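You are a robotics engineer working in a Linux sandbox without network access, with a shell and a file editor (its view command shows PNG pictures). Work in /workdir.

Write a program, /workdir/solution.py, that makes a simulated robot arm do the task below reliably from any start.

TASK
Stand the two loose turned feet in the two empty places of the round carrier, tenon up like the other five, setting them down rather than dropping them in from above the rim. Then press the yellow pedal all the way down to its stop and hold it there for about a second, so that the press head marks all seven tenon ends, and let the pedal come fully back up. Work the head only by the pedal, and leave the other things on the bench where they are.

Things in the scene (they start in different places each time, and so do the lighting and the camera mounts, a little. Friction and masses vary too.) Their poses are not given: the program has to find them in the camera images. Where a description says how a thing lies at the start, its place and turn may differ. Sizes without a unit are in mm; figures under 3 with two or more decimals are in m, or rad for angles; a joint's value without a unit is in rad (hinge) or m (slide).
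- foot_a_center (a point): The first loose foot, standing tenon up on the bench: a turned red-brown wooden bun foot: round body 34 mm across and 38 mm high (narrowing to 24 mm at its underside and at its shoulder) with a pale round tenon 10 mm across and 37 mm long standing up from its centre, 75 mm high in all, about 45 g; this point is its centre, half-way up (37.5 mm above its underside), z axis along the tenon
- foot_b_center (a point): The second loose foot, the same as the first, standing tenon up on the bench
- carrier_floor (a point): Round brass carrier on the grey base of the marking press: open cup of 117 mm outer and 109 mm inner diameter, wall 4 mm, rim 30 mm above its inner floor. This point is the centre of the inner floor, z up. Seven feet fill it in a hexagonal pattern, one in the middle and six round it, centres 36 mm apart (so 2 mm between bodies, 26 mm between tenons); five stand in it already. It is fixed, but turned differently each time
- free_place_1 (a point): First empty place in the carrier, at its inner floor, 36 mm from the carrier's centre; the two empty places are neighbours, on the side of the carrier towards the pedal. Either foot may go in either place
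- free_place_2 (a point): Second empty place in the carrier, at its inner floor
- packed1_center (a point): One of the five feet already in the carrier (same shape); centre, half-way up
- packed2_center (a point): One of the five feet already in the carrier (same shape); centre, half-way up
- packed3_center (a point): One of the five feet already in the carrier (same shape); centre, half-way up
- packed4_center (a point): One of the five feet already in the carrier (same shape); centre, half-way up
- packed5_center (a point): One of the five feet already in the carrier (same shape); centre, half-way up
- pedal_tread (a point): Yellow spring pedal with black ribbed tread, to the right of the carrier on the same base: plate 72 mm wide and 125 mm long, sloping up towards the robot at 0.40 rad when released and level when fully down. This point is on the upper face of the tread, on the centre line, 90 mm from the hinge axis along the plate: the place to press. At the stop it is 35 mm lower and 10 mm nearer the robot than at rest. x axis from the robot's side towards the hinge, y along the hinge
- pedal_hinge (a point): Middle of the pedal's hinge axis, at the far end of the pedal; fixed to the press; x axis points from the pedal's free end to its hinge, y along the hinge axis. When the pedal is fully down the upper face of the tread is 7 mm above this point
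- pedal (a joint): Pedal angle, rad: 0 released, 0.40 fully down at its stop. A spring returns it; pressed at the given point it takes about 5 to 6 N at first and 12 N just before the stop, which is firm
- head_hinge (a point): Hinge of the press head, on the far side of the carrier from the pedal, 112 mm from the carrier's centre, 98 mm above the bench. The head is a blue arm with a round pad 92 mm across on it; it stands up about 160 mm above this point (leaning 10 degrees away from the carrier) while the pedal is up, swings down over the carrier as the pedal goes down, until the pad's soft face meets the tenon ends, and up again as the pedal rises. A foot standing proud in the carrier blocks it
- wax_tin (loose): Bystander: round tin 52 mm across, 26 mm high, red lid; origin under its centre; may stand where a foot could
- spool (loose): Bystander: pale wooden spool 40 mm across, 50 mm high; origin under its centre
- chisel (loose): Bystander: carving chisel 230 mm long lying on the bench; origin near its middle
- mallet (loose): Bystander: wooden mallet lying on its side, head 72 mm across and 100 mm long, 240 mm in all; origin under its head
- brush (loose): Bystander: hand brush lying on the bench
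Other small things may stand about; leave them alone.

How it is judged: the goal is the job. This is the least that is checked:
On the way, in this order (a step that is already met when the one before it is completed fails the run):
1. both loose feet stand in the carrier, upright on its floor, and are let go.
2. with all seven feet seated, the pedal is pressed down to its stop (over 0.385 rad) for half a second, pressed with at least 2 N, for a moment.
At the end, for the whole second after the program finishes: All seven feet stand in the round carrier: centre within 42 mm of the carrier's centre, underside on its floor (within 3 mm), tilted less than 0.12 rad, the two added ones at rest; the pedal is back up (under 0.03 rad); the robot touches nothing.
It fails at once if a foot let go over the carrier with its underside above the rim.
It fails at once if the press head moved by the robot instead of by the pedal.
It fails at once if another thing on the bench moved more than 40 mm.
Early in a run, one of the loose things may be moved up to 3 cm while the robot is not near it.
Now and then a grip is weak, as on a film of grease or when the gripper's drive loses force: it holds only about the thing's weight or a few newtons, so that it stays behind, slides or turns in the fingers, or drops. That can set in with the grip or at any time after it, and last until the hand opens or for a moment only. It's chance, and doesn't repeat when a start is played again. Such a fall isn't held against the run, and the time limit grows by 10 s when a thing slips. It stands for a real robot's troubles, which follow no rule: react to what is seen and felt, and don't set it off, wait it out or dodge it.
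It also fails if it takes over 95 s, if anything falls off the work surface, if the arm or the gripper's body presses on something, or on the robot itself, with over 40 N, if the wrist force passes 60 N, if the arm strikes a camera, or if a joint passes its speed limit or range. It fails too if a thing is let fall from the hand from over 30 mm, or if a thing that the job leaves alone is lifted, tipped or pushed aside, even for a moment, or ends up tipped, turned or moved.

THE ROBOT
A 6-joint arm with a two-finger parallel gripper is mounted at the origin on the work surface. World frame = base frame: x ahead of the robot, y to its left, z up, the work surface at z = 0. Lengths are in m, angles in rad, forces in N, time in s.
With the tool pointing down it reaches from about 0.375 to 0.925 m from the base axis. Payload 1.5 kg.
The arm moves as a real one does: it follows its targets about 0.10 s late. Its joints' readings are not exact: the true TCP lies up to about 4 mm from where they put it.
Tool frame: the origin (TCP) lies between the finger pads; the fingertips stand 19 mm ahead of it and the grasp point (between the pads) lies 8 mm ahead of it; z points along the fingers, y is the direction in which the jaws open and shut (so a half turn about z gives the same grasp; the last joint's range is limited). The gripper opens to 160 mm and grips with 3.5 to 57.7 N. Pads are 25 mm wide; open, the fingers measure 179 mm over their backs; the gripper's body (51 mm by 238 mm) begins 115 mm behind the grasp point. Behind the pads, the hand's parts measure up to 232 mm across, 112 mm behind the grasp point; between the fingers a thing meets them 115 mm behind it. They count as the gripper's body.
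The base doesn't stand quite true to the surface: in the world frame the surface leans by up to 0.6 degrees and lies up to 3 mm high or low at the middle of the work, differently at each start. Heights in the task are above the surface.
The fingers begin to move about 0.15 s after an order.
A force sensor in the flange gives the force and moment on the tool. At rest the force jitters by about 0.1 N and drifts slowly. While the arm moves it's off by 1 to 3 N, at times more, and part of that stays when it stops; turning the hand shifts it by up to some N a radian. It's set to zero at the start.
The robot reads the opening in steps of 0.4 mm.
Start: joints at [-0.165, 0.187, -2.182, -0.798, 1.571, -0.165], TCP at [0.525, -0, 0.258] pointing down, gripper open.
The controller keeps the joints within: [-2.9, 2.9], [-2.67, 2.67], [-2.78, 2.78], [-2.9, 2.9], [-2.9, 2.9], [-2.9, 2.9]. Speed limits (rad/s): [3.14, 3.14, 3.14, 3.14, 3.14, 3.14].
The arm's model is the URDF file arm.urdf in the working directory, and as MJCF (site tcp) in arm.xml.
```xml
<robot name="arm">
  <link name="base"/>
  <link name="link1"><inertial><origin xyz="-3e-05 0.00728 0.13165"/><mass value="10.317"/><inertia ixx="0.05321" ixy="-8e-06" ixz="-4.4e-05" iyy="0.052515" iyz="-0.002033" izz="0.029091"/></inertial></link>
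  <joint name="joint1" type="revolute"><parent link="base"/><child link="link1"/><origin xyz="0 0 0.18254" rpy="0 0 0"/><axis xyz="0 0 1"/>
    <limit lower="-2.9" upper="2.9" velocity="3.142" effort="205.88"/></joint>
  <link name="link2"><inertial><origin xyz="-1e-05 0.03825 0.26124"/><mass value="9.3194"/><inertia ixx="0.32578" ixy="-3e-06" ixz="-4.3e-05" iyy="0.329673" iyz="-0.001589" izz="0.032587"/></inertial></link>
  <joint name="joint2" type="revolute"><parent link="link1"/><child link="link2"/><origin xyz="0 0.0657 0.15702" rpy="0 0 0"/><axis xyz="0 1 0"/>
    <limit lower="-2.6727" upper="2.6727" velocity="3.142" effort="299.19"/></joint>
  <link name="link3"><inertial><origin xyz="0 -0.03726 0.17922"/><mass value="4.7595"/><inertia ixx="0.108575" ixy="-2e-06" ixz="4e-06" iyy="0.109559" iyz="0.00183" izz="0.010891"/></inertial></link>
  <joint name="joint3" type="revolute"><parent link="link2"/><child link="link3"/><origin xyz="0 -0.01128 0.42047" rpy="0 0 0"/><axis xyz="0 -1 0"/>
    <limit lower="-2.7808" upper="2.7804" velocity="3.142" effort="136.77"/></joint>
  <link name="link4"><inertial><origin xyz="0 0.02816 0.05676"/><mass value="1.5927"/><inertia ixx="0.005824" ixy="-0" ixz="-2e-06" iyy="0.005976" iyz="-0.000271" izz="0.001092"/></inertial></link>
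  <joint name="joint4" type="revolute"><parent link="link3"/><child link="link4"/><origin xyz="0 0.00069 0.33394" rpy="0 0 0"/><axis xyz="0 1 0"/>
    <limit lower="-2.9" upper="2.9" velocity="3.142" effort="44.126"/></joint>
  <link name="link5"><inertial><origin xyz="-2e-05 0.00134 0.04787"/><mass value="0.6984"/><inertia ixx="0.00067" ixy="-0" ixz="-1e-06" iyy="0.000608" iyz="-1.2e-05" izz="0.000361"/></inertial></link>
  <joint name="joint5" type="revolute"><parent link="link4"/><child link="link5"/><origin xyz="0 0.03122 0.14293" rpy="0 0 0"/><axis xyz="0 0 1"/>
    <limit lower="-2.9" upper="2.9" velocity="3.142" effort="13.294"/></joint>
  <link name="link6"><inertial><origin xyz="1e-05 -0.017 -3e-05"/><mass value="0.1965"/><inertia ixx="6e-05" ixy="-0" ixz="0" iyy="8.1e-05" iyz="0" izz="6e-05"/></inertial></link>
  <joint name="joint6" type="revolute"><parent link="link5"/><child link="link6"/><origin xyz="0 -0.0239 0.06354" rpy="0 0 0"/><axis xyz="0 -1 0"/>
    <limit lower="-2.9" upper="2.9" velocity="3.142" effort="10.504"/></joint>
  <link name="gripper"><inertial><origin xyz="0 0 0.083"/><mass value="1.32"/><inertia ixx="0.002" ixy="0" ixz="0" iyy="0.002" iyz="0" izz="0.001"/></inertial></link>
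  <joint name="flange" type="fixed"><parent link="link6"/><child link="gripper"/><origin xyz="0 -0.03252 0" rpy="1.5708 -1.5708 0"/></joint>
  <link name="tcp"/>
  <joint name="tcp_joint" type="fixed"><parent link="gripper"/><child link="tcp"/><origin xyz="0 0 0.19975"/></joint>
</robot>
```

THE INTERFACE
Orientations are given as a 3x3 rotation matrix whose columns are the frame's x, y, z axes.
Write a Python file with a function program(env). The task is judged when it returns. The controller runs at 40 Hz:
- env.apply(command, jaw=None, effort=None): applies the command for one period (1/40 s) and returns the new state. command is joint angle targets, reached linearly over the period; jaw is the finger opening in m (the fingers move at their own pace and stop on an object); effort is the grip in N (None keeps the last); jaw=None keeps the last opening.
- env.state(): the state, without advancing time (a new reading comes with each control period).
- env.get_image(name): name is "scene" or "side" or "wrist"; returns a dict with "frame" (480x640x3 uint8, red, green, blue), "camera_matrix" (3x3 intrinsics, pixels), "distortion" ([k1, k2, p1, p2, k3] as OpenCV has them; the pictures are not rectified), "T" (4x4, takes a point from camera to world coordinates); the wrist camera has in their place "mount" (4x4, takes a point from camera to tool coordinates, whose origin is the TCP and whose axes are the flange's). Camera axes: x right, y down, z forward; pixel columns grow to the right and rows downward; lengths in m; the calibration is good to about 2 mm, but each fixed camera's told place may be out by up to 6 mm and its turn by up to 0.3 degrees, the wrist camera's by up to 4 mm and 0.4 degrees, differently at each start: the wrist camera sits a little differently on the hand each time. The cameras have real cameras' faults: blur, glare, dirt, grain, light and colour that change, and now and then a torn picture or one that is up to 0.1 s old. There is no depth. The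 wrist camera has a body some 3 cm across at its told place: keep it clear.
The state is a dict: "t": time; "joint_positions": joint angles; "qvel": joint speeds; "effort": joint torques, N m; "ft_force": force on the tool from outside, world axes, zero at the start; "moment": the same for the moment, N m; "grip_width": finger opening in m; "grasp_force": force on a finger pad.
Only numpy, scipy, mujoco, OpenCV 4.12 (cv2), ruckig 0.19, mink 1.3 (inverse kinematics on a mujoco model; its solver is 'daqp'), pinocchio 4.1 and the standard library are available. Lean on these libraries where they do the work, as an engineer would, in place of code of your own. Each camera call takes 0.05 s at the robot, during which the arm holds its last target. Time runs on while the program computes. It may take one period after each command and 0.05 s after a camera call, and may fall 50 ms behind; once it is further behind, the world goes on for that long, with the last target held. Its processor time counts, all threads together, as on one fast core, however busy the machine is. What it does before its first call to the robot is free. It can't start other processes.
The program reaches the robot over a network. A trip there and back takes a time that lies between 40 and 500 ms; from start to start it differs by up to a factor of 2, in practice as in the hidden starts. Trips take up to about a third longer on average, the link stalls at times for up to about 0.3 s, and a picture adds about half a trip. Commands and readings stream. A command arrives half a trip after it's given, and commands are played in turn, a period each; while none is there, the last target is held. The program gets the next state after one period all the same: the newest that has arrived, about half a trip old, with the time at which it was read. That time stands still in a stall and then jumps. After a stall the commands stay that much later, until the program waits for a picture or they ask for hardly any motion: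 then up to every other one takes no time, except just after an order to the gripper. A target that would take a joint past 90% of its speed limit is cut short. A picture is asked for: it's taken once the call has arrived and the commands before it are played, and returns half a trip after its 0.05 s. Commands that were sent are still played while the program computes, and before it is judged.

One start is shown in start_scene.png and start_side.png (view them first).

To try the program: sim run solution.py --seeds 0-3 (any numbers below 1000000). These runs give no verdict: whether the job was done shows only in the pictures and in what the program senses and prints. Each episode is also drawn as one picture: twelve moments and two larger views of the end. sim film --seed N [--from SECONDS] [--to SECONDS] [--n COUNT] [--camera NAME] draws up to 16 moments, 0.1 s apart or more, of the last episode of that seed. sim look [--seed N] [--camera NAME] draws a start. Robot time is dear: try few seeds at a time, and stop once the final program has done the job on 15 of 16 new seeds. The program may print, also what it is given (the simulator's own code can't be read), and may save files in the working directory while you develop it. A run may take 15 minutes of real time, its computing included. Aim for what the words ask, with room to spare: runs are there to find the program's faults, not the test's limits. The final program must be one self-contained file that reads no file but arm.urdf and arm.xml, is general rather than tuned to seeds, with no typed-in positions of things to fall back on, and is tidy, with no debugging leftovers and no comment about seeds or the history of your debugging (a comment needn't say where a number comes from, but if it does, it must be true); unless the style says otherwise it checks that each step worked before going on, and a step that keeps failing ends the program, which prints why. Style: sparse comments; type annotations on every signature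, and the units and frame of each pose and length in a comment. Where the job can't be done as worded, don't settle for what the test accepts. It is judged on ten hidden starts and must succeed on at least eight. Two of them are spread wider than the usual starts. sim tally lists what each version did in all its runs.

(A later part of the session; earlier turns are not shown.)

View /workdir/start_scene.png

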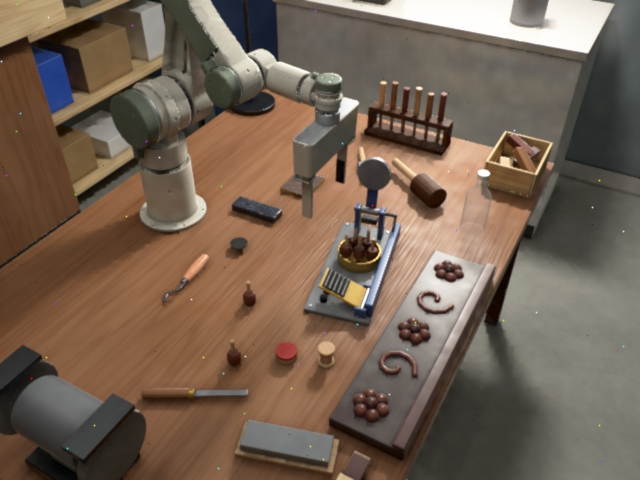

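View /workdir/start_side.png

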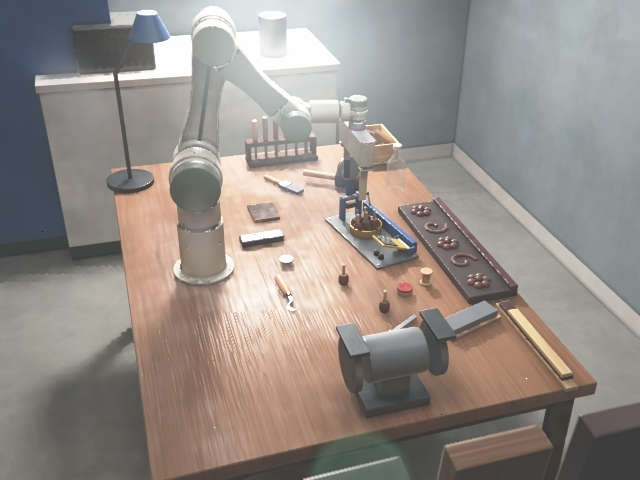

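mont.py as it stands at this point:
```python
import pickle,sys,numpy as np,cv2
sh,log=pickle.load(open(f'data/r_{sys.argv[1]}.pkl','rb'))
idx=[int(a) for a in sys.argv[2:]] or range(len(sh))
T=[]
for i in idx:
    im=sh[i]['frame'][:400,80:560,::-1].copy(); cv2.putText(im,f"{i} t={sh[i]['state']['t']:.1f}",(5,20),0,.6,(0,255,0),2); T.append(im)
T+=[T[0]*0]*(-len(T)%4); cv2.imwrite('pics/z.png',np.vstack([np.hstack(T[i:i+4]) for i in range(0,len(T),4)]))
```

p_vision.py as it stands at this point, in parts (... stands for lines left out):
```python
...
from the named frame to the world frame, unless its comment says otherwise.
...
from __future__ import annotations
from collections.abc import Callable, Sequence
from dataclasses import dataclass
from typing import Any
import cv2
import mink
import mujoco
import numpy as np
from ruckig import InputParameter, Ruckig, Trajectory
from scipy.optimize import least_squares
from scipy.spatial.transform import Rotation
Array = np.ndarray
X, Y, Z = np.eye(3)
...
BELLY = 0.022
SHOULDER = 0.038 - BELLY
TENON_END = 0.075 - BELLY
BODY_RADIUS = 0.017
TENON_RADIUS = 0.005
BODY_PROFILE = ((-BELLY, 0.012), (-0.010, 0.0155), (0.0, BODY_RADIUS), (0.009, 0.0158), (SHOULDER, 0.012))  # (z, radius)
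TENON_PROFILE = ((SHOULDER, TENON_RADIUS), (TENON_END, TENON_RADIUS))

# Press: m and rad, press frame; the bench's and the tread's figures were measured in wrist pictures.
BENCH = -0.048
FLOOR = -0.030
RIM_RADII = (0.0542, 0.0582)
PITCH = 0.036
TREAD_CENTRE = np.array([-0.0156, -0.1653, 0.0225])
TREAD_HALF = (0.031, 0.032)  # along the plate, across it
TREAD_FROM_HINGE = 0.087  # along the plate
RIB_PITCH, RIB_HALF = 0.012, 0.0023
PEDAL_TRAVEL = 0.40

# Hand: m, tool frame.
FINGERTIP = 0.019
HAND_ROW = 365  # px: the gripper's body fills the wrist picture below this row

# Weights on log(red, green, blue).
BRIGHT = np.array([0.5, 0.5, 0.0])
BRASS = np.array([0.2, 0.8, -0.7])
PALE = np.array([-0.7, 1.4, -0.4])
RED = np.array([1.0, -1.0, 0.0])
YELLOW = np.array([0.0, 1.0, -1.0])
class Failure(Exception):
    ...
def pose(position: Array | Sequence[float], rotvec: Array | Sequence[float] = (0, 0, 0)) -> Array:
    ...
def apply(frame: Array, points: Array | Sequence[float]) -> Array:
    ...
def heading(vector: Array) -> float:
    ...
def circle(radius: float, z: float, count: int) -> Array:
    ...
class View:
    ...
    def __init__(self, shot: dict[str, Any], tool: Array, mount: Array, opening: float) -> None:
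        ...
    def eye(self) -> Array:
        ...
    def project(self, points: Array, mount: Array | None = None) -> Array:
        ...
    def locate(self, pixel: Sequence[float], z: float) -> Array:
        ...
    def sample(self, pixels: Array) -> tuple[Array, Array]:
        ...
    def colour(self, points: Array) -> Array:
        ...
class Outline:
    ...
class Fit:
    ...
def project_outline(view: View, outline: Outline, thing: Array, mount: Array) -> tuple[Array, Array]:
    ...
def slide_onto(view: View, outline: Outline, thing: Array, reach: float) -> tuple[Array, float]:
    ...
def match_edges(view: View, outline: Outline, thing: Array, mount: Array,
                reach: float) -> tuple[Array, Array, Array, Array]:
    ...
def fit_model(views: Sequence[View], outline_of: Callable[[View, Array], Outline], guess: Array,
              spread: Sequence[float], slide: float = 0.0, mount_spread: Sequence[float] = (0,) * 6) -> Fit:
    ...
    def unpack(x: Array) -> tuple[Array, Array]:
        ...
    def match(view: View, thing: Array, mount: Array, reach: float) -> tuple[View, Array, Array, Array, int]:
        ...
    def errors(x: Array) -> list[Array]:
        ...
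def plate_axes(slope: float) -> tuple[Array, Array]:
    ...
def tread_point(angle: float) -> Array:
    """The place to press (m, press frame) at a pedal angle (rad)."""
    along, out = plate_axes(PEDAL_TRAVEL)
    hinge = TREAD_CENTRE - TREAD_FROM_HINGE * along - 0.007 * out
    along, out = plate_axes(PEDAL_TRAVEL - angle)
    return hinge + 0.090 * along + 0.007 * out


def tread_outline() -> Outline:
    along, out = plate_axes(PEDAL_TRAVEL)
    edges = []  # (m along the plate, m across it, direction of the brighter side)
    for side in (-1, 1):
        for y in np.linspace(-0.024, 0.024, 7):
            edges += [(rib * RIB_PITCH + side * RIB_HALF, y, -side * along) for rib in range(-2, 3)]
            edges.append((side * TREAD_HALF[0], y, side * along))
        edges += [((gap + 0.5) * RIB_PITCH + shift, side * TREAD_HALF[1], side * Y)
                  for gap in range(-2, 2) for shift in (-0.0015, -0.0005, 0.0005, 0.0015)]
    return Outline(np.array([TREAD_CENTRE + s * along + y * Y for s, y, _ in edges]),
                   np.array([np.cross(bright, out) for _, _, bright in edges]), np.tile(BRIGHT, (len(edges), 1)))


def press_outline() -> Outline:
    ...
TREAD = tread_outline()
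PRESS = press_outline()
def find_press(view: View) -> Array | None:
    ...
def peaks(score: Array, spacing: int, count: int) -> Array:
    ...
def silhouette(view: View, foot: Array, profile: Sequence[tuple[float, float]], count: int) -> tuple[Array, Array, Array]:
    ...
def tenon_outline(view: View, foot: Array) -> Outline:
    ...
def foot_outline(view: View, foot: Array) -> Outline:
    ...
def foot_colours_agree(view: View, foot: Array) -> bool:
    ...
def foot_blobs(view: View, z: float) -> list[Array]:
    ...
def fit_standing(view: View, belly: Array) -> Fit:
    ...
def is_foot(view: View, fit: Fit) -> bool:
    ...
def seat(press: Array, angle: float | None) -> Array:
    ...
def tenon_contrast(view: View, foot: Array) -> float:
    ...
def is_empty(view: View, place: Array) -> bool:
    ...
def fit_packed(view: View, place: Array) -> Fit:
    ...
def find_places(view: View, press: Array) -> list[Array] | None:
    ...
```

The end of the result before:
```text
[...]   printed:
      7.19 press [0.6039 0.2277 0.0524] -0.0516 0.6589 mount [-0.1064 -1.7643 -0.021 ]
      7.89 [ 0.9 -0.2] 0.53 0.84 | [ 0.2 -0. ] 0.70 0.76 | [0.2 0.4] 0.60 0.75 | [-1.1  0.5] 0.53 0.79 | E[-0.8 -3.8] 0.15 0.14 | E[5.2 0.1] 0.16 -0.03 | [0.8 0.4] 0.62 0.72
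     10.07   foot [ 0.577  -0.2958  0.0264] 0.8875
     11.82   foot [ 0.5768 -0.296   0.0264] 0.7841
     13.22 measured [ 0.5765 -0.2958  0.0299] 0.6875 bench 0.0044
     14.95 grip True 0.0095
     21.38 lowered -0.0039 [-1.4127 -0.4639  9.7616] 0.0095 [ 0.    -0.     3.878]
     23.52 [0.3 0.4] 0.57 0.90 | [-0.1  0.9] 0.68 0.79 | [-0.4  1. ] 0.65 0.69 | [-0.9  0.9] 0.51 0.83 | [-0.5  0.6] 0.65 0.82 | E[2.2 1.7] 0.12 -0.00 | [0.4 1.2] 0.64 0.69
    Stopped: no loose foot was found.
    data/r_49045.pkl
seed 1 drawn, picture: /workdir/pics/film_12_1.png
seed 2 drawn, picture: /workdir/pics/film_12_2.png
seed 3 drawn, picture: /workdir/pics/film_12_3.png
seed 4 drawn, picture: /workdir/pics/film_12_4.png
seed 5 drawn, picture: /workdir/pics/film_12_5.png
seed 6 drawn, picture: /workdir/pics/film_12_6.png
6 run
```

```bash
cd /workdir; python3 mont.py 49045 4 11 12 13 14 15 5 6; cat > t4.py <<'E'
import pickle,numpy as np,cv2,mujoco
from p_vision import *
np.set_printoptions(precision=1,suppress=True,linewidth=200)
m=mujoco.MjModel.from_xml_path('arm.xml');d=mujoco.MjData(m)
def fk(q):
    d.qpos[:]=q;mujoco.mj_kinematics(m,d);T=np.eye(4);T[:3,3]=d.site_xpos[0];T[:3,:3]=d.site_xmat[0].reshape(3,3);return T
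def load(n):
    sh,log=pickle.load(open(f'data/r_{n}.pkl','rb')); cal=sh[-1]['cal']
    return [View(s,fk(s['state']['joint_positions']),cal,s['state']['grip_width']) for s in sh],sh,log
RUNS=[58437,2265,651,60117,49871,24593,49045]
if __name__=='__main__':
  T=[]
  for n in RUNS:
    vs,sh,log=load(n); P=sh[-1]['press']; print(n,'rot',1e3*cv2.Rodrigues(sh[0]['mount'][:3,:3].T@vs[0].mount[:3,:3])[0].ravel(),'tilt',1e3*P[:2,2])
    for i in (0,1,2,8,9):
        f=fit_model([vs[i]],lambda *_:PRESS,P,(.01,.01,.01,0,0,.03),.005); D=np.linalg.inv(P)@f.pose
        print('   view',i,1e3*D[:3,3],round(1e3*heading(D[:3,0]),1),round(f.support,2))
    pl=find_places(vs[2],P)
    print('   packed z',np.array([1e3*(fit_model([vs[2],vs[9],vs[8]],tenon_outline,p,(.004,.004,.01,0,0,0),.004).pose-p)[2,3] for p in pl if not is_empty(vs[2],p)]))
    v=vs[7]; im=cv2.resize(sh[7]['frame'][...,::-1],None,fx=4,fy=4,interpolation=cv2.INTER_CUBIC)
    for pt in [(.0125,y,.019) for y in(-.005,.005)]+list(circle(.005,-.009,12))+list(circle(.017,.044,40)):
        cv2.circle(im,tuple((v.project(apply(v.tool,pt))*4+1.5).round().astype(int)),2,(0,255,0),-1)
    T.append(im[880:1400,1140:1600])
  T+=[T[0]*0]; cv2.imwrite('pics/z2.png',np.vstack([np.hstack(T[:4]),np.hstack(T[4:])]))
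E
python3 t4.py
```

View /workdir/pics/z.png

View /workdir/pics/z2.png

```text
58437 rot [-0.2  4.  11.7] tilt [-23.8  -7.2]
   view 0 [ 0.3 -0.1 -0.8] -2.1 0.71
   view 1 [-0.2  0.1  0.6] 1.9 0.78
   view 2 [0.  0.1 0.4] -0.2 0.61
   view 8 [-0.1 -0.4 -1.3] -0.4 0.51
   view 9 [-0.3 -0.4  0.1] -0.5 0.43
   packed z [ 2.7  1.7  1.4 25.   2.5]
2265 rot [-4.9 -1.4  9.8] tilt [ -4.  -20.4]
   view 0 [ 0.2  0.3 -1.9] -0.1 0.8
   view 1 [ 0.1 -0.   0.3] -0.6 0.85
   view 2 [ 0.  -0.1  0.3] 0.3 0.85
   view 8 [ 0.2 -0.   1.7] -0.0 0.7
   view 9 [-0.3 -0.   1.7] 0.0 0.66
   packed z [2.  2.3 3.2 3.6 1.1]
651 rot [ 5.6 -6.4  9.3] tilt [-10.4  -8.7]
   view 0 [ 0.1 -0.1 -0.8] -0.4 0.78
   view 1 [ 0.1 -0.1  0.9] -0.0 0.96
   view 2 [-0.1 -0.   0.1] 0.6 0.75
   view 8 [-0.7 -0.9 -0.3] -0.0 0.66
   view 9 [-0.5 -1.2  0.6] -0.0 0.63
   packed z [2.5 4.7 3.6 5.4 2.5]
60117 rot [ 12.4  16.8 -17.2] tilt [-24.4  -3. ]
   view 0 [ 0.1  0.1 -1.3] -0.7 0.71
   view 1 [0.  0.  1.4] 1.2 0.88
   view 2 [-0.  -0.1 -0.4] -0.3 0.71
   view 8 [ 1.7 -0.1 -0.3] 0.0 0.57
   view 9 [ 1.1 -0.7  0.4] 0.1 0.57
   packed z [6.6 3.6 6.5 4.6 3. ]
49871 rot [4.8 0.9 5.3] tilt [-1.7  3.4]
   view 0 [ 0.3 -0.4 -2.6] -3.3 0.72
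   view 1 [-0.   0.1  1.2] 1.1 0.76
   view 2 [ 0.  -0.2 -0.6] -0.0 0.67
   view 8 [ 0.4 -0.7 -1.9] -0.0 0.58
   view 9 [ 0.4 -0.6  0. ] -0.0 0.6
   packed z [5.  5.9 4.6 4.7 2.6]
24593 rot [ 2.6  3.1 -3. ] tilt [-26.5 -22. ]
   view 0 [ 0.2  0.1 -0.4] -1.9 0.78
   view 1 [-0.   0.   0.5] 0.6 0.84
   view 2 [-0.1 -0.   0.4] 0.9 0.67
   view 8 [-0.5 -0.4 -1.1] -0.1 0.6
   view 9 [-0.7 -0.6 -0.1] 0.0 0.62
   packed z [2.5 0.8 3.7 2.7 1.1]
49045 rot [3.4 2.2 7. ] tilt [-3.6 -8.4]
   view 0 [-0.   0.1 -0.4] 0.1 0.82
   view 1 [-0.2 -0.   0.5] 1.4 0.87
   view 2 [ 0.1 -0.1  0.2] -0.8 0.67
   view 8 [-0.1 -0.5 -0.3] -0.0 0.58
   view 9 [-0.  -0.7  0.2] 0.0 0.62
   packed z [2.1 1.7 4.4 6.3 3.4]
```

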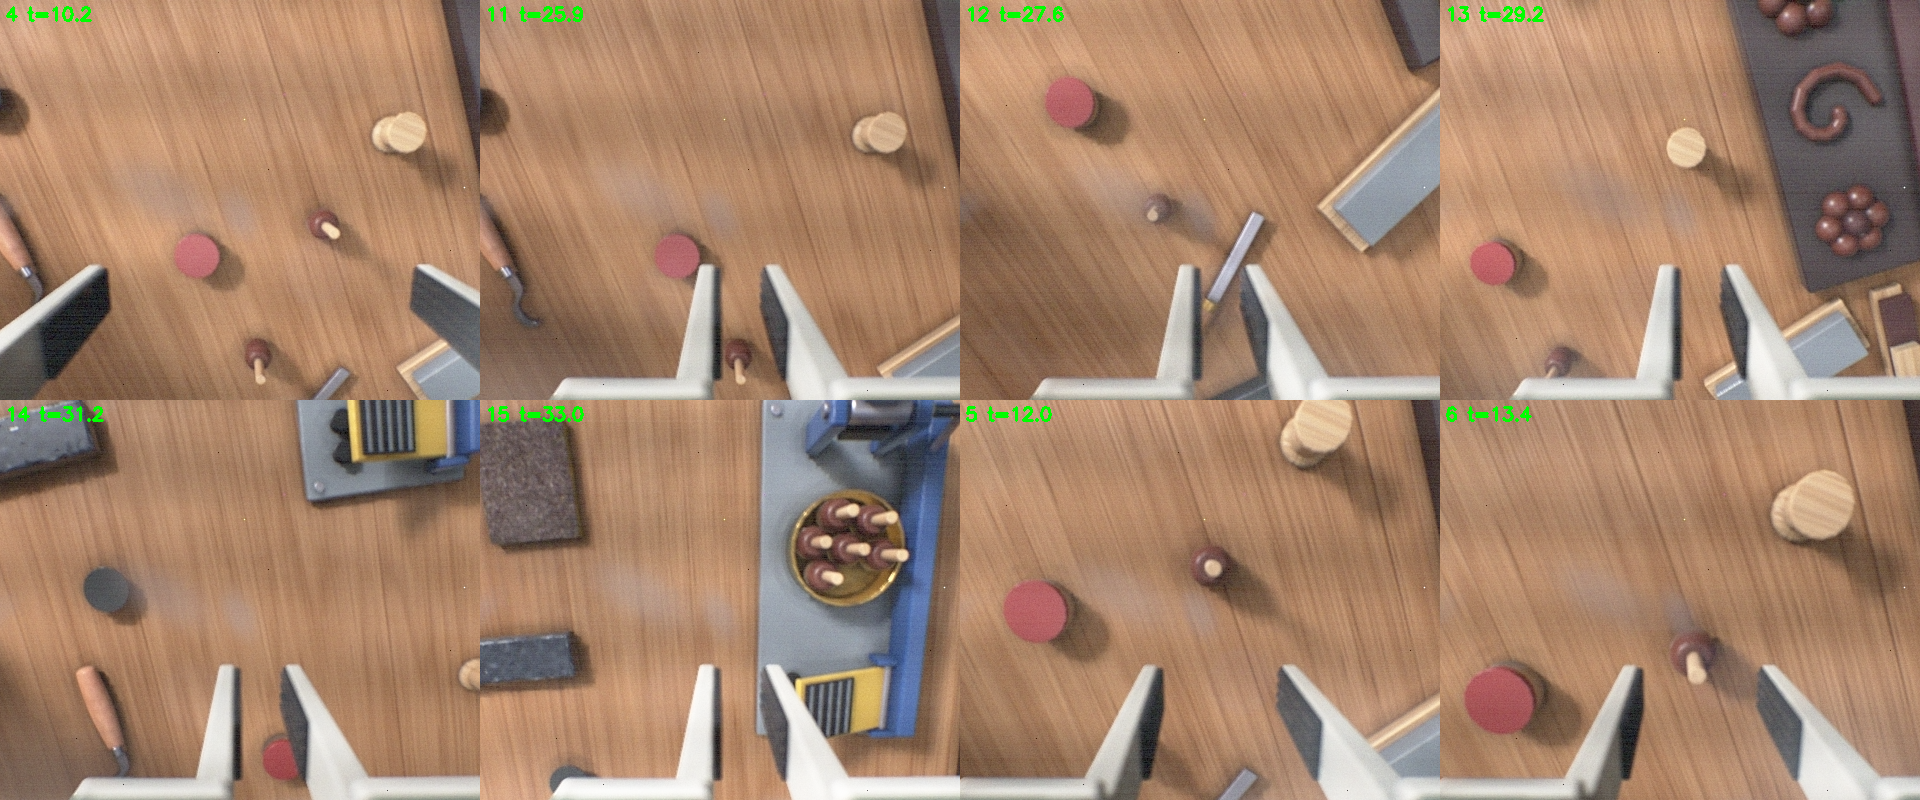

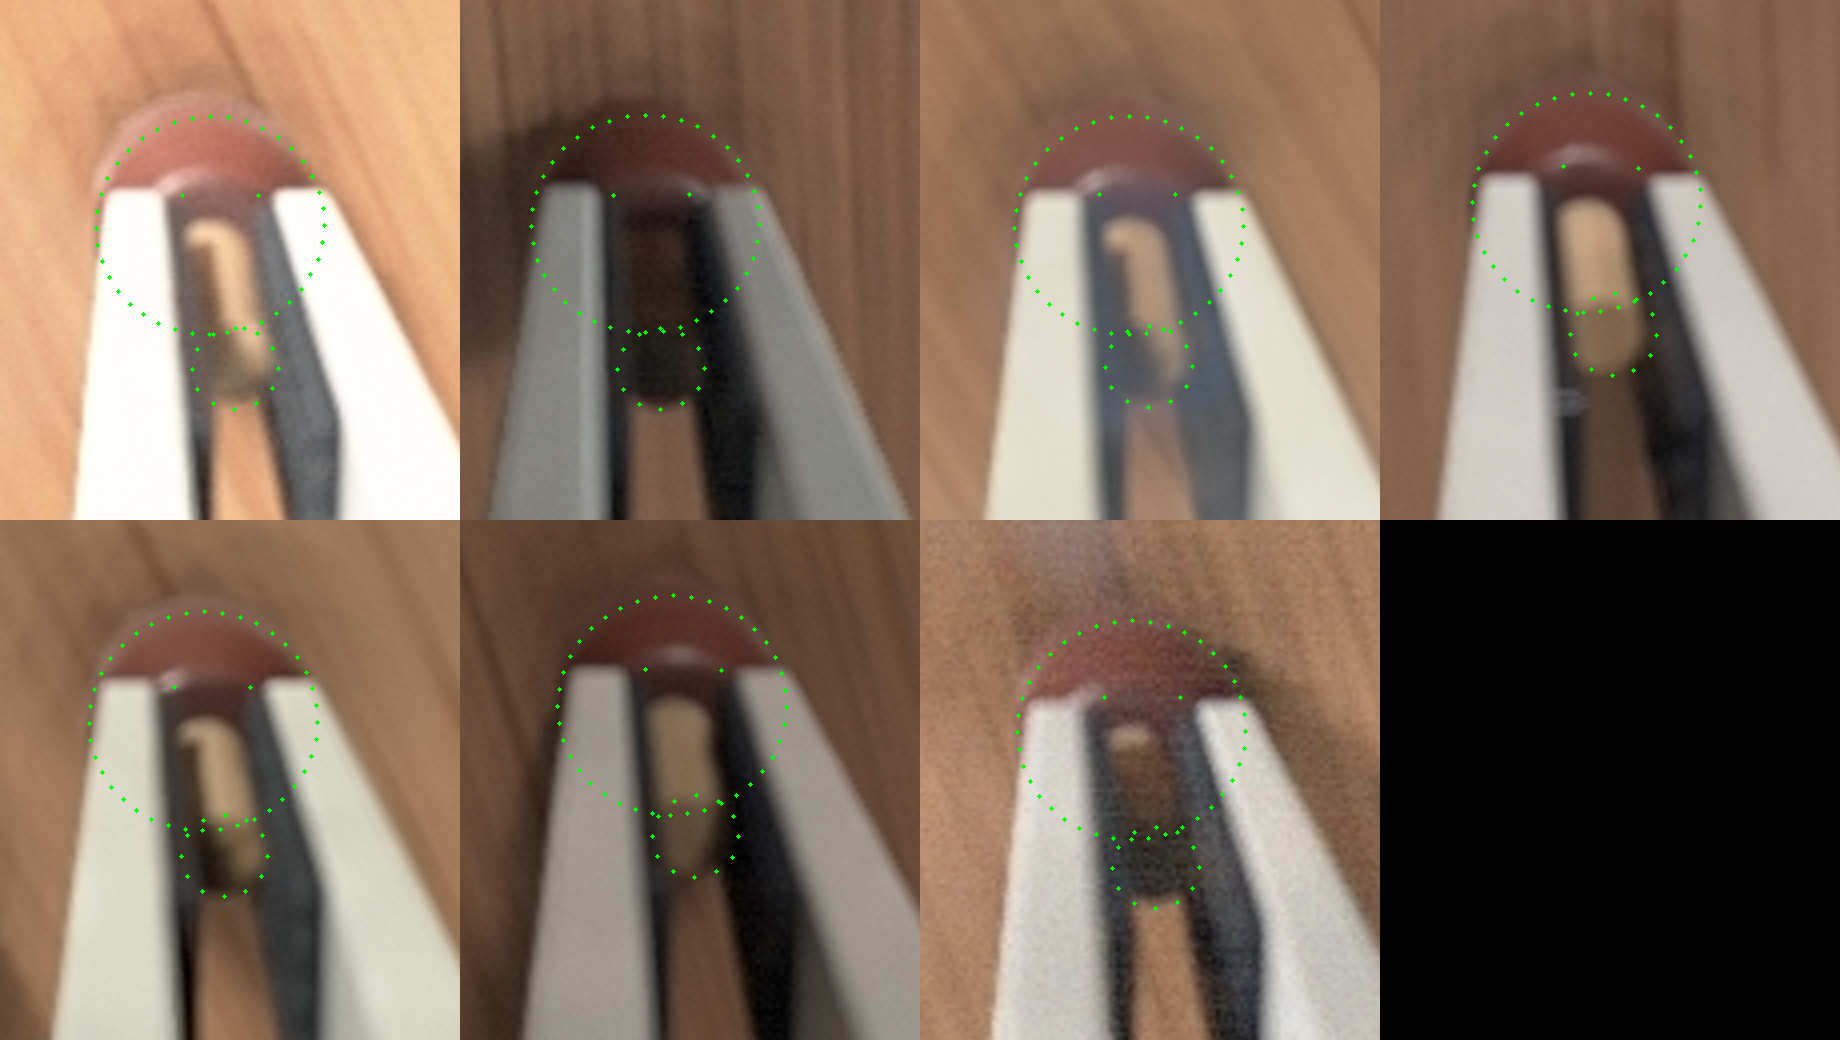

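```bash
cd /workdir; cat > t5.py <<'E'
from t4 import *
import p_vision as pv
from scipy.optimize import least_squares
np.set_printoptions(precision=2)
def outline(g):
    pv.TREAD_CENTRE=g[:3]*1e-3; pv.TREAD_HALF=g[3:5]*1e-3; pv.RIB_PITCH,pv.RIB_HALF=g[5:7]*1e-3; pv.RIM_RADII=g[7:9]*1e-3; pv.PEDAL_TRAVEL=g[9]*1e-2
    pv.TREAD=pv.tread_outline(); return pv.press_outline()
g=np.array([-15.6,-165.3,22.5,31,32,12,2.3,54.2,58.2,40])
D=[]
for n in RUNS:
    vs,sh,log=load(n); P=sh[-1]['press']; O=outline(g); M=[]
    for i in (0,1,2,8,9,10):
        f=fit_model([vs[i]],lambda *_:O,P,(.01,.01,.01,0,0,.03),.005); px,nr,fo,vi=match_edges(vs[i],O,f.pose,f.mount,2.)
        M.append((vs[i],px,nr,fo))
    D.append((pose(P[:3,3],heading(P[:3,0])*Z),sh[0]['mount'],M))
sg=np.array([.02,.02,.02,.005,.005,.05,.002,.002,1e-5,.003,.003,.003,.3])
def res(x):
    O=outline(x[:10]); out=[]
    for k,(P,m0,M) in enumerate(D):
        y=x[10+13*k:23+13*k]; d=y*sg; W=apply(P@pose(d[:3],d[3:6]),O.points); m=m0@pose(d[6:9],d[9:12])
        for v,px,nr,fo in M: r=(((v.project(W,m)-px)*nr).sum(1)-d[12])[fo]; out.append(r/(1+(r/.5)**2)**.25)
        out.append(y*2)
    return np.concatenate(out)
r=least_squares(res,np.r_[g,np.zeros(13*len(D))]); print(r.x[:10]); print(r.x[10:].reshape(-1,13)*sg*1e3)
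E
python3 t5.py
```

```text
[ -15.95 -165.24   19.21   31.     31.55   12.18    2.53   53.82   58.05   41.78]
[[ -0.38   0.     1.9    0.04  -0.07   5.67  -1.76  -2.13  -0.     1.71   3.73   3.66 179.9 ]
 [ -0.39  -0.09   2.19   3.46  -0.16   7.95   2.2   -1.66  -0.     1.21   1.38   2.85 134.84]
 [ -0.99  -0.27   1.6    1.65  -0.44  12.99  -1.4   -2.34  -0.     2.14   0.49  -1.27  57.79]
 [  1.99  -0.31   1.32  -1.01  -0.41 -24.55  -0.76   0.1    0.     1.65   2.8    3.39 126.83]
 [ -0.17  -0.28   1.54  -2.19   0.18   3.8   -0.61   1.15   0.     2.78   1.61   2.08 118.19]
 [  0.04  -0.2    1.06   3.15  -0.16  -1.56  -1.17   2.92   0.    -0.41   0.04  -0.84 311.44]
 [ -0.33  -0.19   1.42   1.14   0.58   4.77  -1.78  -0.15  -0.     2.3    2.27   3.44 144.15]]
```

```bash
cd /workdir; python3 - <<'E'
s=open('p_vision.py').read()
s=s.replace("RIM_RADII = (0.0542, 0.0582)","RIM_RADII = (0.0538, 0.0581)").replace("[-0.0156, -0.1653, 0.0225]","[-0.0160, -0.1652, 0.0192]").replace("(0.031, 0.032)","(0.0310, 0.0316)").replace("0.012, 0.0023","0.0122, 0.0025")
s=s.replace("PEDAL_TRAVEL = 0.40\n","PEDAL_TRAVEL = 0.40\nREST_SLOPE = 0.418\n").replace("plate_axes(PEDAL_TRAVEL)","plate_axes(REST_SLOPE)")
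s=s.replace("BENCH = -0.048\nFLOOR = -0.030","BENCH = -0.046\nFLOOR = -0.028")
open('p_vision.py','w').write(s)
E
cat > t6.py <<'E'
from t4 import *
np.set_printoptions(precision=1)
for n in RUNS[:6]:
    vs,sh,log=load(n); P=sh[-1]['press']
    for v in vs: v.mount=sh[0]['mount']
    P=find_press(vs[0])
    f=fit_model(vs[:3],lambda *_:PRESS,P,(.01,.01,.005,.0012,.0012,.03),.012,(.0007,.0007,0,.0008,.0008,.0008)); P=f.pose
    for v in vs: v.mount=f.mount
    print(n,1e3*P[:3,3],1e3*P[:2,2],1e3*(f.mount-sh[0]['mount'])[:3,3],1e3*cv2.Rodrigues(sh[0]['mount'][:3,:3].T@vs[0].mount[:3,:3])[0].ravel(),round(f.support,2))
    al,out=plate_axes(REST_SLOPE); H=TREAD_CENTRE-.087*al-.007*out
    O=Outline(TREAD.points-H,TREAD.tangents,TREAD.weights)
    for v,a in ((vs[-2],.418),(vs[-1],0),(vs[1],0)):
        g=fit_model([v],lambda *_:O,P@pose(H,-a*Y),(.001,.001,.0003,0,.05,0),.003); D=np.linalg.inv(P)@g.pose
        print('   slope',round(REST_SLOPE+cv2.Rodrigues(D[:3,:3])[0][1,0],3),1e3*(D[:3,3]-H),round(g.support,2),'tip over hinge',1e3*(apply(np.linalg.inv(P),apply(v.tool,[0,0,.019]))-H))
    pl=find_places(vs[2],P)
    print('   packed z',np.array([1e3*(fit_model([vs[2],vs[9],vs[8]],tenon_outline,p,(.004,.004,.01,0,0,0),.004).pose-p)[2,3] for p in pl if not is_empty(vs[2],p)]))
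    print('   xy',*[1e3*(fit_model([vs[2]],tenon_outline,p,(.004,.004,0,0,0,0),.004).pose-p)[:2,3] for p in pl if not is_empty(vs[2],p)])
    print('   held xy vs place',min((1e3*(apply(vs[9].tool,[0,0,.044])-p[:3,3]) for p in pl),key=np.linalg.norm))
E
python3 t6.py
```

```text
58437 [602.5 192.9  52.1] [0.1 0.9] [ 2.4 -2.   0.5] [1.  4.5 9.8] 0.59
   slope 0.019 [ 2.  -0.5  0.8] 0.99 tip over hinge [-85.9  -0.3  12.5]
   slope 0.42 [ 0.  -0.3  0. ] 1.0 tip over hinge [-63.5  78.7 112.3]
   slope 0.417 [ 0.1 -0.   0.1] 0.98 tip over hinge [-63.4  80.7 113.5]
   packed z [-0.8 -0.8 -0.9  2.7 -2.1]
   xy [-0.6  0.7] [-0.7 -0.4] [-0.3  0.4] [-1.3  0.5] [-1.4  0.3]
   held xy vs place [0.4 0.3 1.2]
2265 [612.  259.8  47.9] [ 1.1 -4.1] [2.3 2.4 0.5] [-1.   0.7  6.8] 0.79
   slope 0.041 [ 1.1 -0.3  0.5] 1.0 tip over hinge [-85.4  -0.2  13.8]
   slope 0.426 [-0.2 -0.3  0. ] 0.81 tip over hinge [-62.1  78.6 112.4]
   slope 0.403 [ 0.5 -0.  -0.5] 0.9 tip over hinge [-62.3  84.8 114.6]
   packed z [-0.4  0.9  1.8  1.3 -1.2]
   xy [ 0.1 -0.4] [-0.4 -0.3] [ 0.3 -0.3] [0.2 0.1] [-0.1 -0.1]
   held xy vs place [ 0.4  0.4 -3.1]
651 [615.  135.9  48.1] [0.1 0.2] [ 1.8 -1.2  0.4] [ 3.8 -0.   0.3] 0.77
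   slope 0.006 [ 1.6 -1.5  0.7] 1.0 tip over hinge [-86.2   0.3  13.1]
   slope 0.426 [-0.2 -0.2  0. ] 1.0 tip over hinge [-62.4  79.2 112.4]
   slope 0.419 [-0.  -0.1 -0. ] 1.0 tip over hinge [-63.7  78.1 113.1]
   packed z [-0.9  1.4  0.3  0.5 -1. ]
   xy [-0.2 -0.6] [-0.3 -0.2] [-1.1 -0.4] [-0.9 -0.6] [-0.3 -0.3]
   held xy vs place [ 1.   0.7 -6.3]
60117 [587.4 243.3  49.4] [-1.   6.3] [-1.1 -1.8 -0.3] [4.7 6.5 0.2] 0.69
   slope 0.011 [ 1.4 -0.8  0.6] 1.0 tip over hinge [-85.4   0.3  10. ]
   slope 0.418 [ 0.1 -0.4  0.1] 1.0 tip over hinge [-63.8  79.7 112.9]
   slope 0.431 [-0.4 -0.2  0.1] 0.98 tip over hinge [-61.4  81.  113.7]
   packed z [ 2.   0.6  1.  -0.2 -0.6]
   xy [-0.6 -0.7] [-0.5 -0.1] [-0.9  0.3] [-0.4 -0.1] [-0.6 -0.6]
   held xy vs place [-0.6 -0.3  2.4]
49871 [588.3 183.8  47.2] [ 3.8 10.6] [-2.1 -0.9 -0.5] [5.5 3.  0.9] 0.67
   slope 0.014 [ 1.1 -0.9  0.5] 0.98 tip over hinge [-85.2   0.2  15.4]
   slope 0.428 [-0.1 -0.1  0. ] 0.9 tip over hinge [-61.8  79.7 112.6]
   slope 0.423 [-0.2 -0.1 -0.1] 1.0 tip over hinge [-61.2  79.3 110.1]
   packed z [ 1.5  2.8  1.6  1.1 -0.6]
   xy [ 0.5 -0. ] [0.1 0.3] [-0.1  0.8] [-0.4 -0.1] [0.1 0.2]
   held xy vs place [0.5 0.6 0.6]
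24593 [585.1 247.1  50.4] [-1.2 -9.2] [-3.3 -1.4 -0.7] [1.  0.5 1.3] 0.68
   slope 0.013 [ 1.7 -1.2  0.6] 0.97 tip over hinge [-85.2  -0.6  12.8]
   slope 0.423 [-0.1 -0.3  0. ] 0.92 tip over hinge [-64.   78.5 112.2]
   slope 0.418 [ 0.  -0.1 -0.3] 1.0 tip over hinge [-57.6  80.5 114.7]
   packed z [-0.9 -1.8  0.7 -0.7 -1.5]
   xy [-1.2 -0.2] [-0.7 -1. ] [-0.8 -1. ] [-0.2 -0.7] [-0.6 -0.7]
   held xy vs place [-0.   0.4 -0.3]
```

```bash
cd /workdir; sim film --seed 1 --from 44.0 --to 46.2 --n 4 --camera scene; sim film --seed 1 --from 44.0 --to 46.2 --n 4 --camera side; cat > t7.py <<'E'
from t4 import *
for n in RUNS[:6]:
    vs,sh,log=load(n); t1=sh[-2]['state']['t']; L=[(s['t'],fk(s['joint_positions'])[2,3],s['ft_force'][2]) for q,j,s in log if t1-7.5<s['t']<t1]
    L=np.array(L); zs=L[-30:,1].mean(); L=L[L[:,1]<zs+.042]; h=(L[:,1]-zs)*1e3
    print(n,[ (a,round(float(np.median(L[abs(h-a)<w,2])),1) if (abs(h-a)<w).any() else None) for a,w in((40,.6),(39,.6),(38,.6),(37,.6),(36,.6),(35,.6),(34,.6),(30,2),(20,2),(10,2),(5,1),(3,.5),(2,.4),(1,.3),(.5,.15),(.25,.08),(0,.08))])
E
python3 t7.py
```

```text
picture: /workdir/pics/part_0_1.png
picture: /workdir/pics/part_1_1.png
58437 [(40, -0.5), (39, -0.0), (38, -0.6), (37, 0.4), (36, 2.0), (35, 7.7), (34, 9.2), (30, 9.0), (20, 10.0), (10, 11.2), (5, 11.9), (3, 11.9), (2, 11.6), (1, 11.9), (0.5, 12.5), (0.25, 13.1), (0, 21.6)]
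2265 [(40, None), (39, -0.0), (38, 0.0), (37, 0.6), (36, 0.6), (35, 6.6), (34, 10.3), (30, 9.1), (20, 10.3), (10, 11.1), (5, 11.2), (3, 11.9), (2, 12.0), (1, 11.6), (0.5, 11.8), (0.25, 14.3), (0, 23.9)]
651 [(40, -0.1), (39, 0.4), (38, -0.9), (37, -0.8), (36, -0.1), (35, 7.2), (34, 9.6), (30, 9.0), (20, 10.3), (10, 10.6), (5, 11.5), (3, 11.5), (2, 11.5), (1, 11.8), (0.5, 12.4), (0.25, 14.8), (0, 22.4)]
60117 [(40, 0.2), (39, -0.0), (38, -0.5), (37, -0.7), (36, 1.6), (35, 7.3), (34, 8.9), (30, 9.0), (20, 10.5), (10, 11.1), (5, 11.8), (3, 12.1), (2, 12.3), (1, 13.1), (0.5, 13.8), (0.25, 14.3), (0, 21.9)]
49871 [(40, -0.6), (39, None), (38, -0.0), (37, 0.5), (36, -0.0), (35, 6.9), (34, 10.2), (30, 8.8), (20, 10.1), (10, 10.9), (5, 11.4), (3, 11.4), (2, 12.0), (1, 12.0), (0.5, 12.2), (0.25, 12.4), (0, 21.7)]
24593 [(40, 0.3), (39, 0.3), (38, -0.2), (37, 0.1), (36, 0.9), (35, 9.1), (34, 11.3), (30, 10.2), (20, 11.0), (10, 11.8), (5, 11.9), (3, 11.9), (2, 12.3), (1, 12.4), (0.5, 12.6), (0.25, 14.0), (0, 22.5)]
```

View /workdir/pics/part_0_1.png

View /workdir/pics/part_1_1.png

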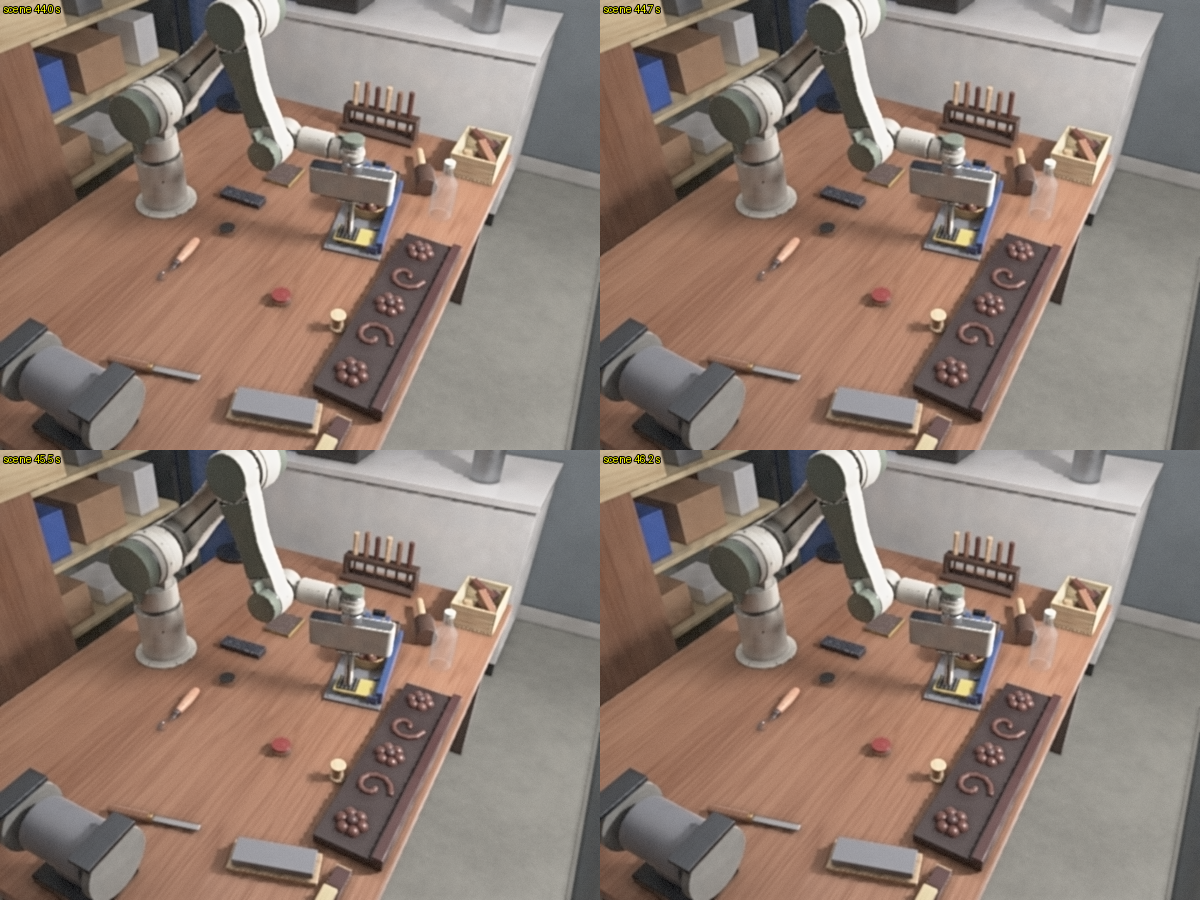

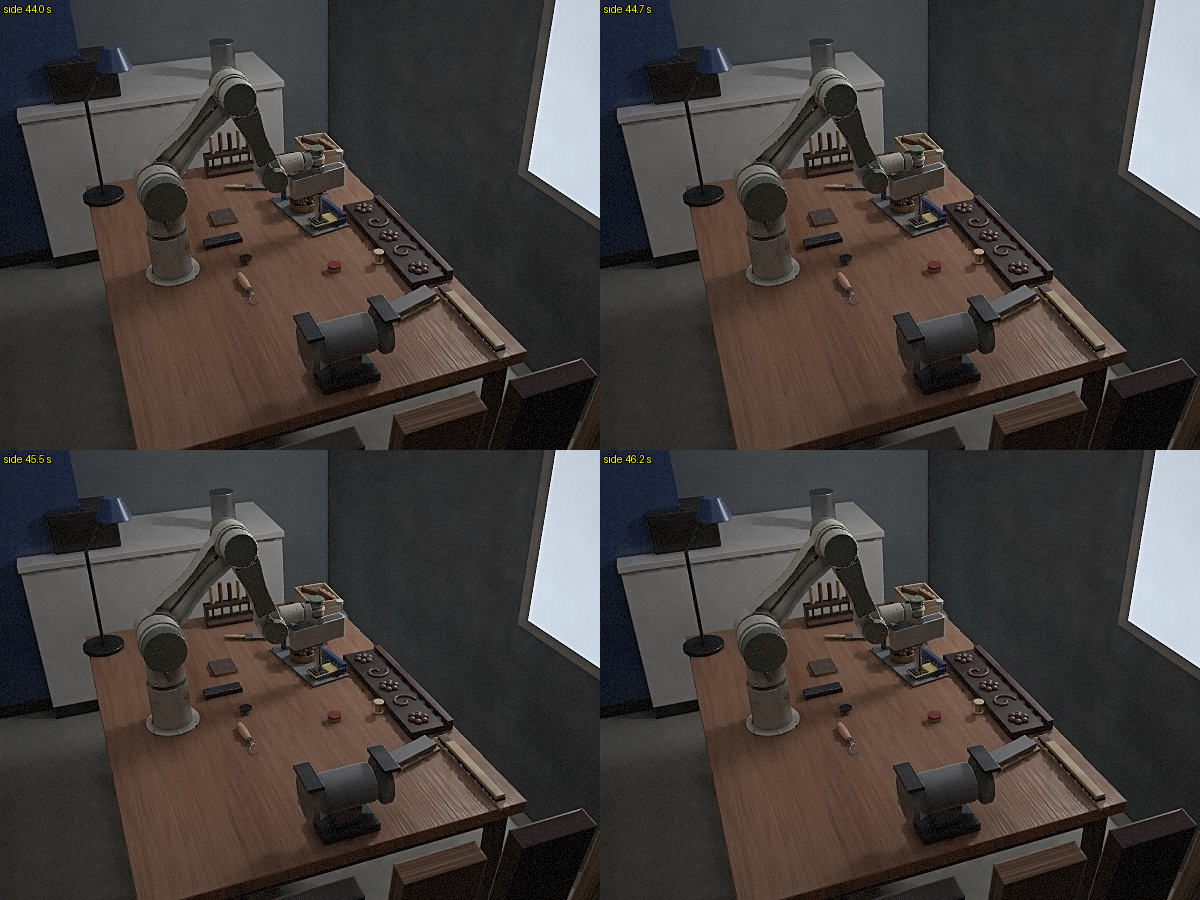

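```bash
cd /workdir; cat > t8.py <<'E'
from t4 import *
for n,a,b in((651,14.2,17),(651,19.5,22.4),(651,29,31.5),(49871,32.3,34.5)):
    vs,sh,log=load(n); print(n)
    for q,j,s in log[::4]:
        if a<s['t']<b: print(f"  {s['t']:.2f} z {1e3*fk(s['joint_positions'])[2,3]:.1f} w {1e3*s['grip_width']:.1f} g {s['grasp_force']:.1f}",s['ft_force'])
s=pickle.load(open('data/s_33421.pkl','rb'))[0][0]; v=View(s,s['T'],np.eye(4),0)
for nm,px,z in(('grinder',(125,405),.2),('grinder',(35,355),.2),('bottle',(474,225),0),('board',(335,420),0),('board',(432,255),0)): print(nm,v.locate(px,z)*1e3)
E
python3 t8.py
```

```text
651
  14.23 z 69.9 w 27.9 g 0.0 [-0.   2.4  0.1]
  14.33 z 69.9 w 27.9 g 0.0 [-0.1  2.9 -0.1]
  14.43 z 70.0 w 22.2 g 0.0 [-0.1  2.5 -0.5]
  14.53 z 69.9 w 9.5 g 14.0 [-0.1  2.8 -0.9]
  14.63 z 69.9 w 9.5 g 14.0 [ 0.1  2.4 -0.4]
  14.96 z 69.9 w 9.5 g 13.4 [-0.2  2.6 -0.8]
  15.06 z 69.9 w 9.5 g 13.4 [-0.2  2.6 -0.5]
  15.17 z 69.9 w 9.5 g 13.4 [-0.   2.4 -0.9]
  15.26 z 73.3 w 9.5 g 13.4 [-0.9  2.6 -3.8]
  15.37 z 91.9 w 9.5 g 13.4 [-0.2  2.9 -1.1]
  15.47 z 115.7 w 9.5 g 13.4 [-0.2  1.8  0.1]
  15.56 z 138.5 w 9.5 g 13.4 [-1.2  1.9 -0.4]
  15.64 z 157.4 w 9.5 g 13.4 [-0.1  1.2  1.7]
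  15.76 z 170.2 w 9.5 g 13.4 [0.1 0.9 1.9]
  15.86 z 167.8 w 9.5 g 13.4 [-0.   0.1  0.5]
  15.97 z 164.7 w 9.5 g 13.4 [ 0.8  0.4 -0.8]
  16.06 z 165.2 w 9.5 g 13.4 [ 0.1  2.4 -0.2]
  16.17 z 165.6 w 9.5 g 13.4 [-0.8  1.9 -1. ]
  16.26 z 165.8 w 9.5 g 13.4 [-0.8  1.9 -1.2]
  16.37 z 165.9 w 9.5 g 13.4 [-0.1  1.4  0.3]
  16.46 z 166.0 w 9.5 g 13.4 [-0.7  1.2 -1. ]
  16.57 z 166.1 w 9.5 g 13.4 [-0.5  1.  -0.2]
  16.66 z 166.2 w 9.5 g 13.4 [ 0.2  2.  -1.1]
  16.76 z 166.2 w 9.5 g 13.4 [-1.9  0.8 -0.1]
  16.79 z 166.2 w 9.5 g 13.4 [-0.8  1.3 -1. ]
  16.96 z 166.3 w 9.5 g 13.4 [ 0.4  8.4 -0.9]
651
  19.57 z 110.6 w 9.5 g 13.4 [-0.8  2.9 -0.3]
  19.66 z 108.5 w 9.5 g 13.4 [-0.3  2.8 -0. ]
  19.77 z 104.1 w 9.5 g 13.4 [0.  2.7 0. ]
  19.86 z 100.7 w 9.5 g 13.4 [-1.   2.3 -0.8]
  19.97 z 96.9 w 9.5 g 13.4 [-0.5  3.2 -1.1]
  20.06 z 93.8 w 9.5 g 13.4 [-0.8  2.6 -0.5]
  20.16 z 91.2 w 9.5 g 13.4 [-0.8  2.6 -0.4]
  20.25 z 89.9 w 9.5 g 13.4 [-0.8  2.3  1.6]
  20.36 z 88.4 w 9.5 g 13.4 [-1.3  2.1  1.4]
  20.46 z 87.4 w 9.5 g 13.4 [-0.8  2.5  1.6]
  20.56 z 86.6 w 9.5 g 13.4 [-0.3  2.3  1.6]
  20.65 z 86.0 w 9.5 g 13.4 [-0.5  2.5  1.4]
  20.76 z 85.5 w 9.5 g 13.4 [-0.4  2.5  1.7]
  20.85 z 85.0 w 9.5 g 13.4 [-0.4  2.3  1.5]
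  20.96 z 84.4 w 9.5 g 13.4 [0.1 2.2 1.7]
  21.05 z 83.9 w 9.5 g 13.4 [-0.   3.2  1.7]
  21.17 z 83.3 w 9.5 g 13.4 [-0.1  2.6  1.9]
  21.27 z 82.8 w 9.5 g 13.4 [-0.2  2.5  1.6]
  21.37 z 82.3 w 9.5 g 13.4 [-0.1  2.7  1.2]
  21.46 z 81.8 w 9.5 g 13.4 [0.3 2.6 1.5]
  21.56 z 81.3 w 9.5 g 13.4 [0.1 2.6 1.5]
  21.66 z 80.8 w 9.5 g 13.4 [0.5 2.4 1.9]
  21.76 z 80.2 w 9.5 g 13.4 [0.5 2.7 1.7]
  21.85 z 79.8 w 9.5 g 14.0 [-0.5  1.9  3.8]
  21.96 z 79.8 w 9.5 g 14.0 [-1.7  1.7  6.8]
  22.06 z 79.8 w 9.5 g 14.0 [-1.9  1.6  8.4]
  22.16 z 79.8 w 9.5 g 14.0 [-3.1  1.8 10.8]
  22.26 z 79.8 w 9.5 g 14.0 [-0.4  2.   6.2]
  22.36 z 79.8 w 9.5 g 14.0 [-0.   2.2  3.8]
651
  29.07 z 69.1 w 27.9 g 0.0 [-0.3  2.   0. ]
  29.17 z 69.1 w 26.5 g 0.0 [-0.6  2.3  0. ]
  29.26 z 69.1 w 12.4 g 0.0 [-0.8  2.2  0.2]
  29.37 z 69.0 w 9.5 g 14.0 [-0.6  2.  -0.2]
  29.67 z 69.0 w 9.9 g 2.4 [-0.6  2.   0.1]
  29.78 z 69.0 w 9.9 g 2.3 [-0.8  2.2  0.3]
  29.88 z 69.1 w 9.9 g 2.3 [-1.   1.4 -0.5]
  29.98 z 71.4 w 9.9 g 2.3 [-1.3  1.2 -1.4]
  30.07 z 83.2 w 9.9 g 2.3 [ 0.   1.1 -3.7]
  30.18 z 105.4 w 3.5 g 0.0 [-1.3  3.5 -1.5]
  30.27 z 129.9 w 0.4 g 0.0 [-0.9  1.9 -0.1]
  30.38 z 157.3 w 0.4 g 0.0 [-0.5  0.8  0.2]
  30.48 z 168.7 w 0.4 g 0.0 [-1.2 -0.6  2. ]
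  30.58 z 169.6 w 0.4 g 0.0 [ 1.  -0.4  0.5]
  30.63 z 167.4 w 0.4 g 0.0 [-1.4  0.3 -0.6]
  30.63 z 167.4 w 0.4 g 0.0 [-1.4  0.3 -0.6]
  30.63 z 167.4 w 0.4 g 0.0 [-1.4  0.3 -0.6]
  30.98 z 166.3 w 0.4 g 0.0 [-0.9  2.4  0.1]
  31.07 z 166.8 w 0.4 g 0.0 [-0.9 -4.  -0.9]
  31.17 z 167.1 w 0.4 g 0.0 [-0.3  2.1 -0.3]
  31.27 z 167.1 w 0.4 g 0.0 [ 0.5  1.6 -0.9]
  31.38 z 167.6 w 0.4 g 0.0 [-0.5  1.7  1.2]
  31.48 z 167.7 w 0.4 g 0.0 [-0.7  2.8 -0.4]
49871
  32.38 z 71.2 w 27.9 g 0.0 [ 3.  -1.8 -1.3]
  32.48 z 71.3 w 22.2 g 0.0 [ 2.9 -1.5 -1.1]
  32.57 z 71.4 w 9.5 g 14.1 [ 2.7 -1.7 -0.9]
  32.68 z 71.4 w 9.5 g 14.0 [ 3.2 -1.9 -1.3]
  33.06 z 71.3 w 9.9 g 2.3 [ 3.1 -1.7 -0.9]
  33.16 z 71.3 w 9.9 g 2.3 [ 3.3 -1.6 -0.7]
  33.24 z 71.2 w 9.9 g 2.3 [ 3.3 -1.8 -0.6]
  33.36 z 73.2 w 9.9 g 2.3 [ 4.2 -1.5 -3.1]
  33.45 z 86.0 w 9.9 g 2.3 [ 3.3 -1.7 -1.2]
  33.54 z 104.4 w 6.0 g 0.0 [ 3.  -0.6 -1.8]
  33.66 z 134.1 w 0.4 g 0.0 [ 3.9 -1.2  0.9]
  33.76 z 157.8 w 0.4 g 0.0 [ 4.5 -1.7  1.7]
  33.84 z 169.0 w 0.4 g 0.0 [ 4.5 -2.9  1.3]
  33.84 z 169.0 w 0.4 g 0.0 [ 4.5 -2.9  1.3]
  33.84 z 169.0 w 0.4 g 0.0 [ 4.5 -2.9  1.3]
  34.15 z 166.3 w 0.4 g 0.0 [ 3.7 -2.4 -0.6]
  34.26 z 167.8 w 0.4 g 0.0 [ 2.6 -6.4  0.5]
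  34.36 z 166.5 w 0.4 g 0.0 [ 5.1 -1.7 -1.6]
  34.46 z 166.7 w 0.4 g 0.0 [ 4.1 -2.5 -2.1]
grinder [ 484.2 -686.3  200. ]
grinder [ 250.9 -681.6  200. ]
bottle [831.1 398.9   0. ]
board [ 773.7 -408.8    0. ]
board [768.2 207.    0. ]
```

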